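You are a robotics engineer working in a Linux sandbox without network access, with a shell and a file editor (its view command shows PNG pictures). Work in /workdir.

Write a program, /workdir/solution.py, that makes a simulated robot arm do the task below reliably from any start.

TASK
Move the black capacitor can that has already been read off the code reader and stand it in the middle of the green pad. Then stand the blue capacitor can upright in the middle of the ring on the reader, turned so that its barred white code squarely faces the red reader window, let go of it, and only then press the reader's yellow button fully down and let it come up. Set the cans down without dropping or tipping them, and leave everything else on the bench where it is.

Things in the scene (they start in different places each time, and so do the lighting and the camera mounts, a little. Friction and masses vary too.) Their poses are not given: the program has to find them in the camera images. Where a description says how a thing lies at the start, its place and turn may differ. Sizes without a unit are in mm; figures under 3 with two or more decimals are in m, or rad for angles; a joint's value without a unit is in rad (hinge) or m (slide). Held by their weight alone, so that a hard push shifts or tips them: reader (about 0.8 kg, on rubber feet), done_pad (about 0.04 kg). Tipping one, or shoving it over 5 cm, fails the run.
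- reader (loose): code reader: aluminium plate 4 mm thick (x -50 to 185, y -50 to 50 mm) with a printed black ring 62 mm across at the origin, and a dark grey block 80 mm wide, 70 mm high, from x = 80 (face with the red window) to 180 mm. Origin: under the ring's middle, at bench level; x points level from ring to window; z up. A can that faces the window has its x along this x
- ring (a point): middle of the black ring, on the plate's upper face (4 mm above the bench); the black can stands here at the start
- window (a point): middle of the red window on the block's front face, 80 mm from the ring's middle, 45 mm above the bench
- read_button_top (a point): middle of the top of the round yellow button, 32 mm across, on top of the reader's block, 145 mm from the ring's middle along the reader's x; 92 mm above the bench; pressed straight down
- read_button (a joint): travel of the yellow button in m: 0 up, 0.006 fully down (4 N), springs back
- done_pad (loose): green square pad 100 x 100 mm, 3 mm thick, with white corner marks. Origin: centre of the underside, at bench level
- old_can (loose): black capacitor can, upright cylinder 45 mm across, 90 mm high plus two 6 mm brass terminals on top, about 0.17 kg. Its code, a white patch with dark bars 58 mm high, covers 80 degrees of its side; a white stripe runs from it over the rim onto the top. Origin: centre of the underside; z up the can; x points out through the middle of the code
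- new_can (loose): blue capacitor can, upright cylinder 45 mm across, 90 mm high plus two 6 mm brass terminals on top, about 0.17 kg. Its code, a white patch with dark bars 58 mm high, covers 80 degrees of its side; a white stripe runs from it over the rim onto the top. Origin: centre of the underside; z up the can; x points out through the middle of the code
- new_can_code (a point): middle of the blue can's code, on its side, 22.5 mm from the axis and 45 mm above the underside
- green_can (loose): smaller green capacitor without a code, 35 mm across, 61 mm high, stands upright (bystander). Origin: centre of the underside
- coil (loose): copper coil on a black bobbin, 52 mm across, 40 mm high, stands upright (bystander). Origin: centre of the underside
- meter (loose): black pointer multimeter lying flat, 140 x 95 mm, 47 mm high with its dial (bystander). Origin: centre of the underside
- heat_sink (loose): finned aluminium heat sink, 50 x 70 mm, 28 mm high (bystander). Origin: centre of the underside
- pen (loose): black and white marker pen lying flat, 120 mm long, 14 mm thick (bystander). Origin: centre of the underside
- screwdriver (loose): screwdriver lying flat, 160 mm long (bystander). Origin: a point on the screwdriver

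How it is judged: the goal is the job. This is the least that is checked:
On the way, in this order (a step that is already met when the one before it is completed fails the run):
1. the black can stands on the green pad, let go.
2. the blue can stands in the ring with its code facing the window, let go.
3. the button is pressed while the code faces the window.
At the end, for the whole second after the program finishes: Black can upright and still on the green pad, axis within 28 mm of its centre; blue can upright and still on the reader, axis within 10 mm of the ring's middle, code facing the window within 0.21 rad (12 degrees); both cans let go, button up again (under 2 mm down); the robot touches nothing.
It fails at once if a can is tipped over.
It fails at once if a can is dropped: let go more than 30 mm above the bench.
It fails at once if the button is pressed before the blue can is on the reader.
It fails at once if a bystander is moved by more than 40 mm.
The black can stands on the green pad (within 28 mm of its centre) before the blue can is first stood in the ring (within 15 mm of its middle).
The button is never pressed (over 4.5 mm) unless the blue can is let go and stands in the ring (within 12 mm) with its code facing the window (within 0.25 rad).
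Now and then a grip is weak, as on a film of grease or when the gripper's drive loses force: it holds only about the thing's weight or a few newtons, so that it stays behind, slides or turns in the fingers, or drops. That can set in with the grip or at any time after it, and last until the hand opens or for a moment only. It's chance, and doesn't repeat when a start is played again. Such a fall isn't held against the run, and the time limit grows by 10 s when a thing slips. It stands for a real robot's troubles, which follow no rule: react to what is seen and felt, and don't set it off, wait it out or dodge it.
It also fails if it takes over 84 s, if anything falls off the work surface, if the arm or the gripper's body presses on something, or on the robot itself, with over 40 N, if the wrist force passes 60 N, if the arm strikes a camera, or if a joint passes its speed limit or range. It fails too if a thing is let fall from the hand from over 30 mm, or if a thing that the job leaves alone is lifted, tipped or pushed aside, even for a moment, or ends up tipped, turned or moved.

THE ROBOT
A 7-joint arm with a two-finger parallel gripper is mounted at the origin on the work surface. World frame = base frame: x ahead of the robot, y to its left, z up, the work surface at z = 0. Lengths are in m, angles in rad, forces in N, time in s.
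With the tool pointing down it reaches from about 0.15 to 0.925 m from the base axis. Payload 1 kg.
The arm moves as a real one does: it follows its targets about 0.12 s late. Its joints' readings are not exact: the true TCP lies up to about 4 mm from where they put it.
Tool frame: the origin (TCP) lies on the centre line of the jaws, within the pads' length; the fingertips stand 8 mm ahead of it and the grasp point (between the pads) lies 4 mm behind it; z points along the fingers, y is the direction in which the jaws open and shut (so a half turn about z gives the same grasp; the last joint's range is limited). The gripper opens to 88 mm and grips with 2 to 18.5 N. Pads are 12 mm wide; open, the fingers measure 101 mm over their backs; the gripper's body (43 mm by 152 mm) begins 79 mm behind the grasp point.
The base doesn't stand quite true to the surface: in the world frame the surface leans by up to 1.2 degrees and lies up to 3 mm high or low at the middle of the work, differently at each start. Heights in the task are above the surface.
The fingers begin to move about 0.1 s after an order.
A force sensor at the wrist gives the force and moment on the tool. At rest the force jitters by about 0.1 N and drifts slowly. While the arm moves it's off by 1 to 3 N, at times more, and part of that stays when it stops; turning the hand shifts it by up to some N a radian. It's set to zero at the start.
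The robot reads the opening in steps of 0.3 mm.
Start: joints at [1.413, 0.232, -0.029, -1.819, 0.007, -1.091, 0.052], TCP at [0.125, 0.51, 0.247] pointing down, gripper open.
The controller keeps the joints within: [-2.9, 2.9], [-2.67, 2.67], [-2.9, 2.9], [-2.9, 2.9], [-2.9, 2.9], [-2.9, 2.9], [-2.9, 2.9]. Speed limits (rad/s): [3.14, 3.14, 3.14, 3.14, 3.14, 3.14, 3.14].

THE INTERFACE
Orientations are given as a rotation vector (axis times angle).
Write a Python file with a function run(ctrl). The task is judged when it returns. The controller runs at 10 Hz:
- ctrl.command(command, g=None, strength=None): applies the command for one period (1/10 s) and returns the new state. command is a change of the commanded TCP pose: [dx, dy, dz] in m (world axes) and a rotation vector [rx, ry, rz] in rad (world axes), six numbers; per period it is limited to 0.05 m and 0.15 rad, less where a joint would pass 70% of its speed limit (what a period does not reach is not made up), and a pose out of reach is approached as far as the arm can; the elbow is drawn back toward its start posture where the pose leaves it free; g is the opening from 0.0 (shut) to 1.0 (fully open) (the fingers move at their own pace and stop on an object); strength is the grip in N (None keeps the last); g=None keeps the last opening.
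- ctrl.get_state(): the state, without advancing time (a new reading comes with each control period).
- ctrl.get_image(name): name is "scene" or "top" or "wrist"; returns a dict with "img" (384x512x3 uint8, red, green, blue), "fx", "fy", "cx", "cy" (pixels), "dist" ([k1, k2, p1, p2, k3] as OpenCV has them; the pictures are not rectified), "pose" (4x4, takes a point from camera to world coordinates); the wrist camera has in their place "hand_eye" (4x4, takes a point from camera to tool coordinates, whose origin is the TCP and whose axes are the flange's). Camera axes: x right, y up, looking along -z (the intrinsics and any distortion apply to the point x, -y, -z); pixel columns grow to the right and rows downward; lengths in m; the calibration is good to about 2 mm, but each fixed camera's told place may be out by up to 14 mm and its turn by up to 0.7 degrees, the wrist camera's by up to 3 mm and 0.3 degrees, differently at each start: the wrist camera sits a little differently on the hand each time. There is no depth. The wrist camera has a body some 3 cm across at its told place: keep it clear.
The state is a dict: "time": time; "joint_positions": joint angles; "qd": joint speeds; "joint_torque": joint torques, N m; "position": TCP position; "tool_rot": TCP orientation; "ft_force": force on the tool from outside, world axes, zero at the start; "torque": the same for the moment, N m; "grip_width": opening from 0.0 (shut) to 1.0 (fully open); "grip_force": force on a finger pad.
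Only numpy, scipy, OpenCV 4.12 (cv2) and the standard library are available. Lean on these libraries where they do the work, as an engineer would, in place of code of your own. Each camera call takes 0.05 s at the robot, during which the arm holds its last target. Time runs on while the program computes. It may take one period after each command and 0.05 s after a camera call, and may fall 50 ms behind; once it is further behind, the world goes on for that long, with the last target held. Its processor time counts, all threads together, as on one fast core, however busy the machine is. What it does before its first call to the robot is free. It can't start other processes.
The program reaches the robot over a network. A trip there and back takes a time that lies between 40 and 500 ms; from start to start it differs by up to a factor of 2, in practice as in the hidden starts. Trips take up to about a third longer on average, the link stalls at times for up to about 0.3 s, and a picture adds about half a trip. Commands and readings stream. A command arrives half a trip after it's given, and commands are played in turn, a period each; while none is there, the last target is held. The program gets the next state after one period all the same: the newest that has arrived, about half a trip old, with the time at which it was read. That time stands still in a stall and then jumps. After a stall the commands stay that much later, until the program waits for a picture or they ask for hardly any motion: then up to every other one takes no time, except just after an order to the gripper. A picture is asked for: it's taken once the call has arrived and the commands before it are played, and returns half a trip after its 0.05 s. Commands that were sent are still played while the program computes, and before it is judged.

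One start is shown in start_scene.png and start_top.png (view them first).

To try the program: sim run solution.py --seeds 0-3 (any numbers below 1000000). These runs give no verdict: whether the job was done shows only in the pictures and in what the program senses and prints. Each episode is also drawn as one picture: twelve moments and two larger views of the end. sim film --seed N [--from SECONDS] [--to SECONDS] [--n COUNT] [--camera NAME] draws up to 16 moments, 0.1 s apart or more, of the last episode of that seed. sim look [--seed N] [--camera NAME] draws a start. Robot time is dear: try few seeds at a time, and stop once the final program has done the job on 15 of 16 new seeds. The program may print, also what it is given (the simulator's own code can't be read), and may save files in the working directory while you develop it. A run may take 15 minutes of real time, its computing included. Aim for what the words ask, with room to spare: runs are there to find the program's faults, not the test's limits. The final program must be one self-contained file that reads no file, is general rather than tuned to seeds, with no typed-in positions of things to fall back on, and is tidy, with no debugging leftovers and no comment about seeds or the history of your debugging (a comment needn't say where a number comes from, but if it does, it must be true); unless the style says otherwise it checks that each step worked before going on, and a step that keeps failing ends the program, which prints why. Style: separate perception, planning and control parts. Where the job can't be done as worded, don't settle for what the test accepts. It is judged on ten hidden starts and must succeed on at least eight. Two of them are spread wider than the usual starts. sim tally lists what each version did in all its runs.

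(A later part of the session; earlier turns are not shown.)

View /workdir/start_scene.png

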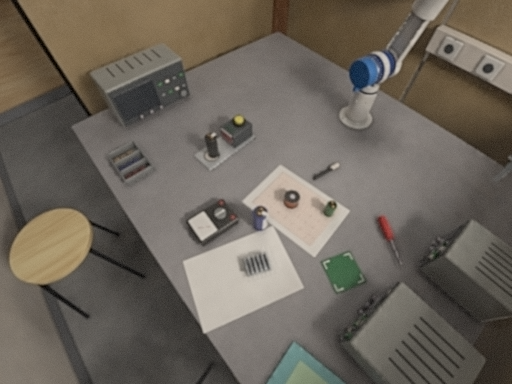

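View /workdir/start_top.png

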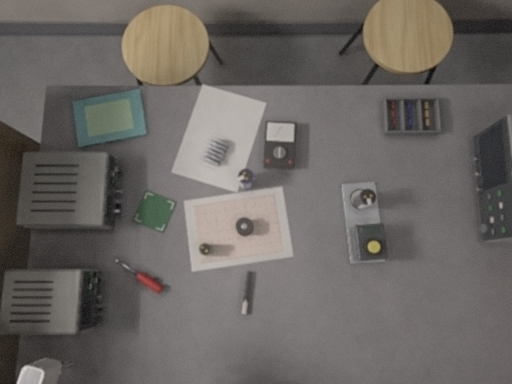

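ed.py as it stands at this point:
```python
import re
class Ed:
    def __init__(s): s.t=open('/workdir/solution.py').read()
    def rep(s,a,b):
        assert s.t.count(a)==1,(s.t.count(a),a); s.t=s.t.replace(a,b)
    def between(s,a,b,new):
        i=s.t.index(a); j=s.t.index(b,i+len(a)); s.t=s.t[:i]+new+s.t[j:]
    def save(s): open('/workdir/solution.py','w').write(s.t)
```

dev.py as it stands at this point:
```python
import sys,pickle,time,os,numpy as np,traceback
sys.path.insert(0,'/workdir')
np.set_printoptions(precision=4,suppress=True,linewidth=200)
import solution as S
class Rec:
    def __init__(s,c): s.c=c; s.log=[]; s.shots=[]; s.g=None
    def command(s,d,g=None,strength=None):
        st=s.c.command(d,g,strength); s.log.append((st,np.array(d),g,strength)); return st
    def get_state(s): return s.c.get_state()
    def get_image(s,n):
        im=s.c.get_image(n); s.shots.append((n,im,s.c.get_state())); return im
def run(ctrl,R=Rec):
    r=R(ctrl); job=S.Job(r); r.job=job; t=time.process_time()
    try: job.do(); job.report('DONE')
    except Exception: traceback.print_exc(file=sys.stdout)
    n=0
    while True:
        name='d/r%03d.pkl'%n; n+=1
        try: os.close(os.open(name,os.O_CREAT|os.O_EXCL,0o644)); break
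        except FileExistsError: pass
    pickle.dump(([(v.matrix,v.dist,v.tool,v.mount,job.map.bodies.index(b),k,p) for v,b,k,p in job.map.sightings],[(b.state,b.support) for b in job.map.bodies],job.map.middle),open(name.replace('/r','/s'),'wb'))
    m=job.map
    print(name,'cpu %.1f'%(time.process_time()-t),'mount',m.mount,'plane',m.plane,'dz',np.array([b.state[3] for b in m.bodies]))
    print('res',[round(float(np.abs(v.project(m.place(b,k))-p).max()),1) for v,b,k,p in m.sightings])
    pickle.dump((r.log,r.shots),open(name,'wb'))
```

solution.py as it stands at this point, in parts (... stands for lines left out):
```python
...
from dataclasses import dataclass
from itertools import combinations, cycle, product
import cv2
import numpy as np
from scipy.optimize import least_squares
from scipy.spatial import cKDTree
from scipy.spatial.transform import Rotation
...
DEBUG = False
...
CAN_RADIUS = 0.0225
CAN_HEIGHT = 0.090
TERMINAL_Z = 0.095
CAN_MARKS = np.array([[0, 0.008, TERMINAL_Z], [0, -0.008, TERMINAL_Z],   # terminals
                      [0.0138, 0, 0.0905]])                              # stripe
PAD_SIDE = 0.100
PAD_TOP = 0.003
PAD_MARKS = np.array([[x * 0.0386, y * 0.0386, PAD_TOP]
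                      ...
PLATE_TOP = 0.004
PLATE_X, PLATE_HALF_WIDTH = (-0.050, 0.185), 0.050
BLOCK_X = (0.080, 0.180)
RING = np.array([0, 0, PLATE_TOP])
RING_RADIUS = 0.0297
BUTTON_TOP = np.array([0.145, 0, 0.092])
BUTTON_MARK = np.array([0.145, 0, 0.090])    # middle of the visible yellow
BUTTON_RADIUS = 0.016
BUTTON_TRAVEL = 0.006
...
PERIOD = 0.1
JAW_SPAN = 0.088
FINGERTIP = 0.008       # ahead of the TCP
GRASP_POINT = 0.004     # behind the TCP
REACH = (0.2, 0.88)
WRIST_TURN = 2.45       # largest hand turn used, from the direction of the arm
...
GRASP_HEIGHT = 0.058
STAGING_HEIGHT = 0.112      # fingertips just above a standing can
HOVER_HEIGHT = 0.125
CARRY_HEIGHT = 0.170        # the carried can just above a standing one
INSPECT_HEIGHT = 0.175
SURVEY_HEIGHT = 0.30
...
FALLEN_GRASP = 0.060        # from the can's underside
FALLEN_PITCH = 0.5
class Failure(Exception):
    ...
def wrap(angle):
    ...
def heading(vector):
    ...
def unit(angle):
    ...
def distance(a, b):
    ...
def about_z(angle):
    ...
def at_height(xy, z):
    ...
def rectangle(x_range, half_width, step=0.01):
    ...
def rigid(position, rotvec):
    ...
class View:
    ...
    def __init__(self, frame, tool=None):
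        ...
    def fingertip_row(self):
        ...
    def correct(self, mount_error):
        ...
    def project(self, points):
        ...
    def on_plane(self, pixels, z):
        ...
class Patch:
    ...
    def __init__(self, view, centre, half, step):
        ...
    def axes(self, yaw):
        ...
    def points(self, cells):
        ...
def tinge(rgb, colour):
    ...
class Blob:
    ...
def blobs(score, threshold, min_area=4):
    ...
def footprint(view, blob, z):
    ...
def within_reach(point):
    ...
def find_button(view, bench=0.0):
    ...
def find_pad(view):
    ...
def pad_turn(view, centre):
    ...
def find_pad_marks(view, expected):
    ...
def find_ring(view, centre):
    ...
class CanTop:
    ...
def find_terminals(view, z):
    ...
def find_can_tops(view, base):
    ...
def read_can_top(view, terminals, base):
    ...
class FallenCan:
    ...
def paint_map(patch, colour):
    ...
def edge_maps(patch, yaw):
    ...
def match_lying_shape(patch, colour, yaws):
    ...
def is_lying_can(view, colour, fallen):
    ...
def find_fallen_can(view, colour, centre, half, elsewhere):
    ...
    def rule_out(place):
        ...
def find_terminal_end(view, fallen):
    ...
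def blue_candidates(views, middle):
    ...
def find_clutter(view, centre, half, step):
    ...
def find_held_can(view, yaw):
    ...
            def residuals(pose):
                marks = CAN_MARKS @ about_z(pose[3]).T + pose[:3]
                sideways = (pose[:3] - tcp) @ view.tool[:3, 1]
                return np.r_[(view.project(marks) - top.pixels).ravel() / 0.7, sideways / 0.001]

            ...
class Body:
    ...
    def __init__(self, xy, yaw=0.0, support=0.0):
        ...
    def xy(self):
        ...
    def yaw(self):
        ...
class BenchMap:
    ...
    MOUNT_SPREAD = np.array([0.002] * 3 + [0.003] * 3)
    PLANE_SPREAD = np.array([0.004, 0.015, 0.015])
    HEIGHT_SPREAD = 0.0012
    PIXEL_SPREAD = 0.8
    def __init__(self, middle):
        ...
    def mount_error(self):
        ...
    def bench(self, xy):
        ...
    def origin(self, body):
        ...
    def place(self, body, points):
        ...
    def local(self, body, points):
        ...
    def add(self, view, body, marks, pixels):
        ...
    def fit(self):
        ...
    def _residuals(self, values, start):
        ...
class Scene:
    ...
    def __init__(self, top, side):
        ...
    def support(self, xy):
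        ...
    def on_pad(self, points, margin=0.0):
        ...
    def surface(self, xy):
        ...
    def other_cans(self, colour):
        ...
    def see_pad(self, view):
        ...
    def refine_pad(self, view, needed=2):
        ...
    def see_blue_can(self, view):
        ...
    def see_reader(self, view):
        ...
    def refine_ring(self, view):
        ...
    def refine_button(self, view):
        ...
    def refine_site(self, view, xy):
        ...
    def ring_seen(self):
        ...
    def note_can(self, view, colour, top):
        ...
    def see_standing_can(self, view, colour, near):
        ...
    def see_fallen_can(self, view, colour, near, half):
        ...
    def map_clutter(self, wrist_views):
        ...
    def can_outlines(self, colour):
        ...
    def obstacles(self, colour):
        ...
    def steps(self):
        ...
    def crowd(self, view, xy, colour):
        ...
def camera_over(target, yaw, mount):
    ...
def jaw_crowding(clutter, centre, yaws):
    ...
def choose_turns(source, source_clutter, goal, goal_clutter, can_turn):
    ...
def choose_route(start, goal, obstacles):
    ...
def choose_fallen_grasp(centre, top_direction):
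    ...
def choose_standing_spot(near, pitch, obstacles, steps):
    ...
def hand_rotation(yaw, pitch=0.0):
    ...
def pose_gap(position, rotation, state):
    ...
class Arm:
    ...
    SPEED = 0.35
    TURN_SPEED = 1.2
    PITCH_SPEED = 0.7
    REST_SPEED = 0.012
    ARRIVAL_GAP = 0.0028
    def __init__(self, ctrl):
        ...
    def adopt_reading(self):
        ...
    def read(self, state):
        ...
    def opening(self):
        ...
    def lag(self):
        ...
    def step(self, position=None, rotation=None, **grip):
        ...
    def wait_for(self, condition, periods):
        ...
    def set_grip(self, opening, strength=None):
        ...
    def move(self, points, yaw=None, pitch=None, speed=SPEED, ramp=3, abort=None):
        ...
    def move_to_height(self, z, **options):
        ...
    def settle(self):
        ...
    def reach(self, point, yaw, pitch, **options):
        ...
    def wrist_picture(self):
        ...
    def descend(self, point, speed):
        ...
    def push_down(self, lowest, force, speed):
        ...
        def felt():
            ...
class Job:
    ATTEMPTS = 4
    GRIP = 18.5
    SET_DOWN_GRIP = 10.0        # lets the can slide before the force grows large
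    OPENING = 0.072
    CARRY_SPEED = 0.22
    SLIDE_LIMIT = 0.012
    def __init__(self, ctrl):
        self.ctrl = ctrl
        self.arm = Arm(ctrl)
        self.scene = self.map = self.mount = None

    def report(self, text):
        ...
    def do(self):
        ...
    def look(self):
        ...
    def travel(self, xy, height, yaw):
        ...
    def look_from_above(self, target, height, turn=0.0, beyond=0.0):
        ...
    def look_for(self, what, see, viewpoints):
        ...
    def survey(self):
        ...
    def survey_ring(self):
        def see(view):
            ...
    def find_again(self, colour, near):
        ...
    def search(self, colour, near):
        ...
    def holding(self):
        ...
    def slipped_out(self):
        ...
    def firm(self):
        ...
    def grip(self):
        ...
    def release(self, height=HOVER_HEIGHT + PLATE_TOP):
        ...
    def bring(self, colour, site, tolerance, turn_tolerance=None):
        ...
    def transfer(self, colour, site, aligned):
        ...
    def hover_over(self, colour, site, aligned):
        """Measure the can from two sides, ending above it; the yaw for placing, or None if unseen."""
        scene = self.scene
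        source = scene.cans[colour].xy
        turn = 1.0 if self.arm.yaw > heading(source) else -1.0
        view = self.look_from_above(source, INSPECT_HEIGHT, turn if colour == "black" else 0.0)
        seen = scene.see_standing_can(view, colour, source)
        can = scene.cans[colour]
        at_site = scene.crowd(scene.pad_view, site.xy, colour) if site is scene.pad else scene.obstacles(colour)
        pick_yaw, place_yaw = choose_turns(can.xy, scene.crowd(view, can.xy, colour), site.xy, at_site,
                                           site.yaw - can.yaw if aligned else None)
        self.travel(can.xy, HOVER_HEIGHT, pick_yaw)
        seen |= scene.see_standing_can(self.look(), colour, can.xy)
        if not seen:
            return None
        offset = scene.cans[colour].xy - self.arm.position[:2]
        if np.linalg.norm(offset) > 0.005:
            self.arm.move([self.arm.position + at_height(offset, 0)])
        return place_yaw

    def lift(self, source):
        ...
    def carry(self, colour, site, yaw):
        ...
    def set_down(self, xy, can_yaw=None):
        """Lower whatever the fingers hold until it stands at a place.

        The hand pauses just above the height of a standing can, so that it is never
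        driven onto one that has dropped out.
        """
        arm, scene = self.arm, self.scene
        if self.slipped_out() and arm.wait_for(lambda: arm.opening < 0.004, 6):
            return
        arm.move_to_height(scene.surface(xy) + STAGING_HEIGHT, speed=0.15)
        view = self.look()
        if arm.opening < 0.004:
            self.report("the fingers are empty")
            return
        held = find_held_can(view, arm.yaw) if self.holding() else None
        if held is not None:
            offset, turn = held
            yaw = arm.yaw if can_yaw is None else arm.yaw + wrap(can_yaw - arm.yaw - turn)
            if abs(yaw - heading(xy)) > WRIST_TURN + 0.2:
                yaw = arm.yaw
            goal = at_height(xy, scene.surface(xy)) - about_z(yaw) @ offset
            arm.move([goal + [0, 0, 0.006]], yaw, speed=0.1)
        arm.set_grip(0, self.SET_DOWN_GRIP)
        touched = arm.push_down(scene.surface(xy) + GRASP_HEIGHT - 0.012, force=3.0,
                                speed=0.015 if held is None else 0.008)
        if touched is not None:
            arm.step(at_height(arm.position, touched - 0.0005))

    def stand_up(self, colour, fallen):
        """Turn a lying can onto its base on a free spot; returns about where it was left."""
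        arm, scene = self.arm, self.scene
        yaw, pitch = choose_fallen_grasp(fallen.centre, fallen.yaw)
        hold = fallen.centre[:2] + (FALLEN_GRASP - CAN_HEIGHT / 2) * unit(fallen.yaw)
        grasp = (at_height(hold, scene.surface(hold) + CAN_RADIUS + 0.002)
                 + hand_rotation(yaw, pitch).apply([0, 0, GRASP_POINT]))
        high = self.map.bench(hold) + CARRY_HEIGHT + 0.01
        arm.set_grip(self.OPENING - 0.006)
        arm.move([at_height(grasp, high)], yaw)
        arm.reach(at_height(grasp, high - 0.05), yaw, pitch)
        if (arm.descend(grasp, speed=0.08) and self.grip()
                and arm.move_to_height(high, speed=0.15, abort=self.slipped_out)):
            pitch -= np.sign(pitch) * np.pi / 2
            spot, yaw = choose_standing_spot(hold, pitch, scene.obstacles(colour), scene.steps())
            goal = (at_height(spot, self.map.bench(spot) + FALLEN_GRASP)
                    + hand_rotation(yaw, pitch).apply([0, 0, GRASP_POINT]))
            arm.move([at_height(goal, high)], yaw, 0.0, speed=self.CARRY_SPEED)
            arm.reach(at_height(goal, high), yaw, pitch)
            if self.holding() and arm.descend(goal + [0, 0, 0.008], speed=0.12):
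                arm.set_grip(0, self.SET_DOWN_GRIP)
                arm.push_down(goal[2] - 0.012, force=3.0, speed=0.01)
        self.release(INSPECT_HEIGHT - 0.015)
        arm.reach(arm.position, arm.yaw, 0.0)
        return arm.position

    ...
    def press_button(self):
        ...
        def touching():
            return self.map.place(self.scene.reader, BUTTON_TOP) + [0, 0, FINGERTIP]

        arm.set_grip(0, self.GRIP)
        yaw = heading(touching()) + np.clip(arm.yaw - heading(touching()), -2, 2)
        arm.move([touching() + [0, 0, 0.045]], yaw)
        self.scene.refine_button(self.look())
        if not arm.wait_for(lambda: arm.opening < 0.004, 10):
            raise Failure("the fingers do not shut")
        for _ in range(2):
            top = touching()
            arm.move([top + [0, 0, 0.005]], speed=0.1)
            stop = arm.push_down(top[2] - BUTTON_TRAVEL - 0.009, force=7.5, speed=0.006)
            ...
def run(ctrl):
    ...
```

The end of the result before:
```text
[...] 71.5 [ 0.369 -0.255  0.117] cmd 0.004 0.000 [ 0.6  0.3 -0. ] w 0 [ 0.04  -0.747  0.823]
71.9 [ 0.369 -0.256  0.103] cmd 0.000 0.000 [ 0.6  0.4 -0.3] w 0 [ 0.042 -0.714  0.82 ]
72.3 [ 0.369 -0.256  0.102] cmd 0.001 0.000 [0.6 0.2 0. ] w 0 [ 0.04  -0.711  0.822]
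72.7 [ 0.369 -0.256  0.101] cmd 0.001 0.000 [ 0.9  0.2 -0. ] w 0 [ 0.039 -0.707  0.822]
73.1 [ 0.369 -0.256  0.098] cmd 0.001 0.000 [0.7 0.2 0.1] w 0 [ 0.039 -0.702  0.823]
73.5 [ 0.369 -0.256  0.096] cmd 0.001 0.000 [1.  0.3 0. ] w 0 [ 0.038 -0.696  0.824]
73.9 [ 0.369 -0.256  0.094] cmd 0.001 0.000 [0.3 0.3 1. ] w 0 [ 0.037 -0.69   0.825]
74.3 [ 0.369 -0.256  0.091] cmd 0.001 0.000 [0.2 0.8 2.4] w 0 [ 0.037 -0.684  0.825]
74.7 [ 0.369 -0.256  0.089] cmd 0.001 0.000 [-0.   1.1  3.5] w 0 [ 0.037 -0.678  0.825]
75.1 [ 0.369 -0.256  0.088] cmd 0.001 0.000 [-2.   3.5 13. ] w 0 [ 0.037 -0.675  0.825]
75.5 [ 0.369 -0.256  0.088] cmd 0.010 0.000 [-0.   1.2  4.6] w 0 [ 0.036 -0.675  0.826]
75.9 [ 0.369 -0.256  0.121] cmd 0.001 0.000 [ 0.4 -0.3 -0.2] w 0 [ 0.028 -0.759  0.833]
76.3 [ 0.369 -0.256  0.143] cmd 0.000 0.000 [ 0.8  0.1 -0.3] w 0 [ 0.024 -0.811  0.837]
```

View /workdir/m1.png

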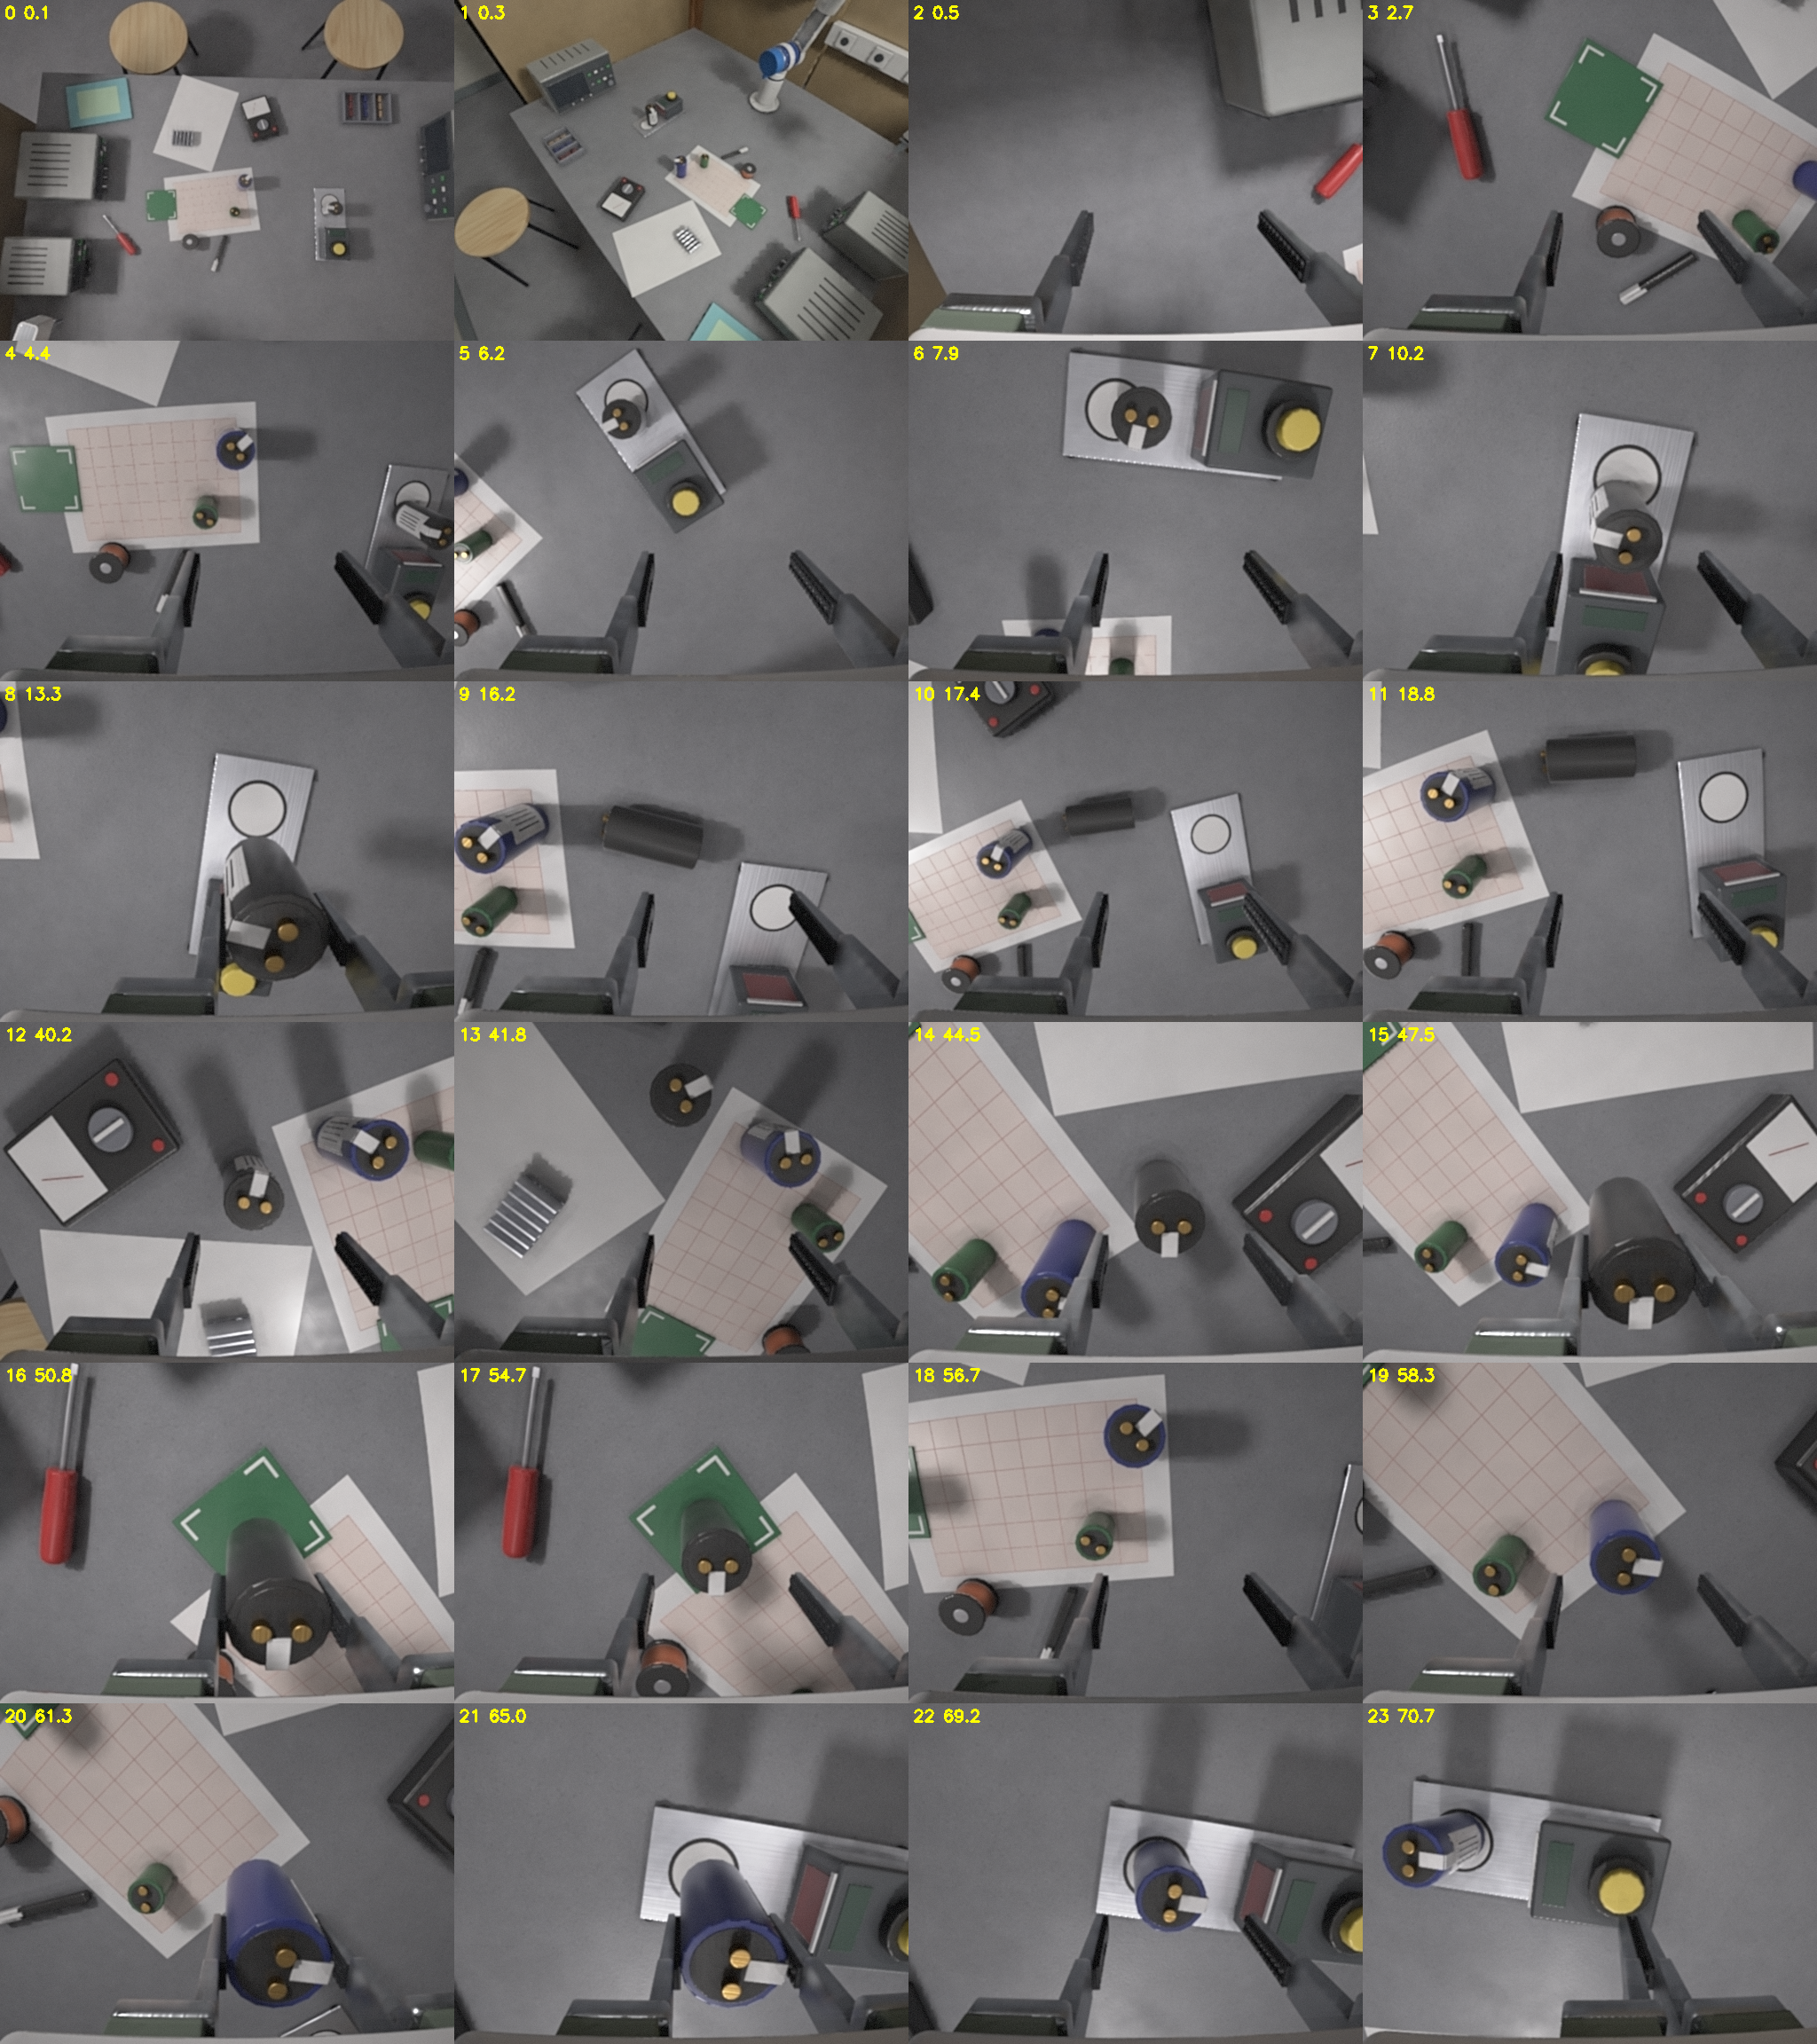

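```bash
cd /workdir; python3 - <<'E'
from ed import Ed
e=Ed()
e.rep('''                sideways = (pose[:3] - tcp) @ view.tool[:3, 1]
                return np.r_[(view.project(marks) - top.pixels).ravel() / 0.7, sideways / 0.001]
''','''                off_centre = (pose[:3] - tcp) @ view.tool[:3, :2]
                return np.r_[view.project(marks).ravel() - top.pixels.ravel(), off_centre / 0.0012]
''')
e.rep("goal + [0, 0, 0.006]], yaw, speed=0.1)","goal + [0, 0, 0.005]], yaw, speed=0.1)")
e.rep("force=3.0,\n                                speed=0.015 if held is None else 0.008","force=2.2,\n                                speed=0.015 if held is None else 0.006")
e.rep("BUTTON_TRAVEL - 0.009","BUTTON_TRAVEL - 0.012")
e.rep('''        turn = 1.0 if self.arm.yaw > heading(source) else -1.0
        view = self.look_from_above(source, INSPECT_HEIGHT, turn if colour == "black" else 0.0)
''','''        # The first can is viewed with the hand well turned, which reveals the camera's mounting error.
        turn = np.clip(self.arm.yaw - heading(source), -1, 1) if self.mount_known else 1.2
        self.mount_known = True
        view = self.look_from_above(source, INSPECT_HEIGHT, turn)
''')
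e.rep("        self.scene = self.map = self.mount = None\n","        self.scene = self.map = self.mount = None\n        self.mount_known = False\n")
e.save()
s=open('dev.py').read()
s=s.replace("class Rec:","""EV=[]
_pd=S.Arm.push_down
def pd(self,lowest,force,speed):
    z0=self.position[2]; z=_pd(self,lowest,force,speed); EV.append(('touch',self.state['position'],z,len(JOB[0].map.sightings)))
    print('       touch: start %.4f z %s'%(z0,z and round(1e3*(z-z0),1))); return z
S.Arm.push_down=pd
_h=S.find_held_can
def h(v,y):
    r=_h(v,y); print('       held',r and (np.round(r[0]*1e3,1),round(r[1],3))); EV.append(('held',v.tool,r,len(JOB[0].map.sightings))); return r
S.find_held_can=h
JOB=[None]
class Rec:""").replace("r.job=job;","r.job=job; JOB[0]=job; EV.clear();").replace("job.map.middle),open","job.map.middle,EV),open")
open('dev.py','w').write(s)
E
sim run dev.py --seeds 26-29; sim run dev.py --seeds 34-35
```

```text
seed 26: ran (41.67 s, 0.71 s of it while the program computed)
  peaks (forces smoothed over 0.04 s; joint_speed as a share of its limit): {'wrist_N': 14.28, 'joint_speed': 0.42}
  printed:
           held (array([ -0.7,  -0.6, -58.6]), np.float64(0.016))
           held (array([ -0.7,  -0.6, -58.5]), np.float64(0.011))
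           touch: start 0.0644 z -4.1
     19.7 s  the black can stands 1.8 mm from its goal
           held (array([  0.2,   0. , -57.9]), np.float64(2.637))
           held (array([  0.4,   0. , -58.2]), np.float64(2.636))
           touch: start 0.0687 z -5.6
     34.2 s  the blue can stands 1.4 mm from its goal, turned by -4.4 deg
           touch: start 0.1064 z -11.9
     40.3 s  the button met its stop 6.9 mm down
     40.3 s  DONE
    d/r012.pkl cpu 1.6 mount [-0.0006 -0.0018 -0.0005 -0.002   0.0054 -0.0097] plane [-0.0001  0.0013 -0.0085] dz [ 0.     -0.0001  0.      0.0001 -0.0001  0.0001]
    res [0.6, 1.1, 0.8, 0.4, 0.6, 0.5, 0.8, 0.4, 0.8, 0.4, 0.7, 0.8, 0.4, 0.4, 1.3, 1.0]
seed 27: ran (44.48 s, 0.71 s of it while the program computed)
  peaks (forces smoothed over 0.04 s; joint_speed as a share of its limit): {'wrist_N': 14.76, 'joint_speed': 0.36}
  printed:
           held (array([ -0.3,  -0.2, -61.3]), np.float64(-0.199))
           held (array([ -0.9,  -0.3, -62.6]), np.float64(-0.197))
           touch: start 0.0732 z -0.9
     21.6 s  the black can stands 0.5 mm from its goal
           held (array([ -0.2,  -0.7, -57.9]), np.float64(-3.038))
           held (array([ -0.1,  -0.6, -57.9]), np.float64(-3.03))
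           touch: start 0.0673 z -5.3
     36.7 s  the blue can stands 1.7 mm from its goal, turned by 3.7 deg
           touch: start 0.1043 z -12.1
     43.1 s  the button met its stop 7.1 mm down
     43.1 s  DONE
    d/r011.pkl cpu 1.5 mount [-0.0015  0.      0.0006 -0.0022  0.0011 -0.0067] plane [0.0023 0.0003 0.0074] dz [ 0.0003  0.0001 -0.0007  0.0006 -0.0001  0.    ]
    res [1.1, 0.5, 1.2, 0.6, 0.6, 0.5, 1.3, 0.3, 0.5, 0.8, 0.7, 0.4, 0.2, 1.5, 1.8]
seed 28: ran (41.16 s, 0.68 s of it while the program computed)
  peaks (forces smoothed over 0.04 s; joint_speed as a share of its limit): {'wrist_N': 13.64, 'joint_speed': 0.43}
  printed:
           held (array([ -0.3,   0.9, -58.1]), np.float64(0.526))
           held (array([ -0.9,   0.6, -59.3]), np.float64(0.533))
           touch: start 0.0668 z -2.9
     20.0 s  the black can stands 2.2 mm from its goal
           held (array([ -0.1,   1. , -58. ]), np.float64(2.872))
           held (array([ -0.4,   1. , -58.1]), np.float64(2.858))
           touch: start 0.0699 z -4.3
     33.7 s  the blue can stands 1.0 mm from its goal, turned by 0.5 deg
           touch: start 0.1073 z -11.2
     39.8 s  the button met its stop 6.2 mm down
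     39.8 s  DONE
    d/r009.pkl cpu 1.5 mount [ 0.      0.001   0.0007 -0.0053  0.0046 -0.007 ] plane [ 0.0018  0.0023 -0.0021] dz [-0.0001  0.0004 -0.0004  0.0004 -0.0002  0.    ]
    res [0.9, 0.6, 0.5, 0.4, 0.4, 0.5, 1.0, 0.3, 0.6, 0.8, 0.8, 0.7, 0.1, 1.0, 1.4]
seed 29: ran (40.86 s, 0.72 s of it while the program computed)
  peaks (forces smoothed over 0.04 s; joint_speed as a share of its limit): {'wrist_N': 13.86, 'joint_speed': 0.43}
  printed:
           held (array([  0.1,   0.5, -57.4]), np.float64(2.899))
           held (array([  0.1,   0.5, -57.4]), np.float64(2.895))
           touch: start 0.0635 z -2.5
     18.5 s  the black can stands 1.6 mm from its goal
           held (array([  0.1,  -0.1, -57.9]), np.float64(2.221))
           held (array([  0. ,  -0.1, -58. ]), np.float64(2.219))
           touch: start 0.0733 z -5.6
     33.1 s  the blue can stands 1.9 mm from its goal, turned by -0.9 deg
           touch: start 0.1108 z -13.5
     39.5 s  the button met its stop 8.5 mm down
     39.5 s  DONE
    d/r010.pkl cpu 1.6 mount [-0.0011 -0.0013  0.0001 -0.0033  0.0049 -0.0023] plane [ 0.002   0.0055 -0.0206] dz [-0.0005  0.     -0.0004  0.0008  0.0002  0.0001]
    res [0.8, 0.9, 0.9, 0.5, 1.1, 0.7, 0.8, 0.4, 0.8, 1.2, 0.7, 0.6, 0.3, 0.3, 0.4]
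seed 26 drawn, picture: /workdir/pics/film_15_26.png
seed 27 drawn, picture: /workdir/pics/film_15_27.png
seed 28 drawn, picture: /workdir/pics/film_15_28.png
seed 29 drawn, picture: /workdir/pics/film_15_29.png
4 run
seed 34: ran (47.62 s, 1.32 s of it while the program computed)
  peaks (forces smoothed over 0.04 s; joint_speed as a share of its limit): {'wrist_N': 16.11, 'joint_speed': 0.4}
  printed:
     11.2 s  the black can slid in the fingers
     12.3 s  the fingers are empty
     13.7 s  the black can stands 590.2 mm from its goal
           held (array([ -0.2,  -0.8, -57.7]), np.float64(1.784))
           held (array([ -0.3,  -0.9, -57.9]), np.float64(1.788))
           touch: start 0.0644 z -2.6
     27.3 s  the black can stands 1.1 mm from its goal
           held (array([  0.2,  -0.3, -57.1]), np.float64(2.991))
           held (array([  0.5,  -0.3, -56.5]), np.float64(2.978))
           touch: start 0.0646 z -4.1
     40.2 s  the blue can stands 0.6 mm from its goal, turned by -0.1 deg
           touch: start 0.1030 z -10.7
     46.2 s  the button met its stop 5.7 mm down
     46.2 s  DONE
    d/r013.pkl cpu 2.3 mount [ 0.0008 -0.001  -0.0008 -0.0029  0.0033 -0.0108] plane [-0.0017  0.0017 -0.0018] dz [-0.0004  0.0006 -0.001   0.0008 -0.0004  0.      0.0001]
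    res [0.6, 0.5, 0.9, 0.5, 0.3, 0.5, 0.5, 0.4, 0.5, 0.4, 0.7, 0.8, 0.5, 0.2, 0.4, 0.4, 1.2, 0.3, 0.3, 0.2, 0.8, 1.4]
seed 35: ran (55.7 s, 2.08 s of it while the program computed)
  peaks (forces smoothed over 0.04 s; joint_speed as a share of its limit): {'wrist_N': 13.67, 'joint_speed': 0.4}
  printed:
     11.7 s  the black can slid in the fingers
     12.8 s  the fingers are empty
     14.2 s  the black can stands 516.2 mm from its goal
     18.2 s  the black can slid in the fingers
     19.4 s  the fingers are empty
     20.8 s  the black can stands 519.7 mm from its goal
           held (array([  0.4,  -1.6, -57.4]), np.float64(2.551))
           held (array([  0.4,  -1.6, -57.6]), np.float64(2.56))
           touch: start 0.0655 z -1.6
     33.3 s  the black can stands 0.8 mm from its goal
           held (array([  0.4,  -0.4, -57.7]), np.float64(-1.333))
           held (array([  0.3,  -0.2, -57.3]), np.float64(-1.334))
           touch: start 0.0643 z -5.6
     48.5 s  the blue can stands 3.0 mm from its goal, turned by -1.0 deg
           touch: start 0.1032 z -10.3
     54.4 s  the button met its stop 5.3 mm down
     54.4 s  DONE
    d/r014.pkl cpu 3.3 mount [-0.0025 -0.0013 -0.0005 -0.0022  0.0108 -0.0089] plane [-0.0004 -0.0013  0.0061] dz [ 0.      0.      0.0001  0.0001 -0.0003 -0.0001  0.      0.0001]
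    res [0.8, 0.8, 1.6, 0.5, 0.4, 0.2, 0.7, 0.4, 0.6, 0.2, 0.5, 0.6, 0.6, 0.2, 0.6, 0.5, 0.4, 0.6, 0.4, 0.1, 0.6, 0.1, 0.8, 0.4, 0.5, 0.5, 1.4, 0.3]
seed 34 drawn, picture: /workdir/pics/film_17_34.png
seed 35 drawn, picture: /workdir/pics/film_17_35.png
2 run
```

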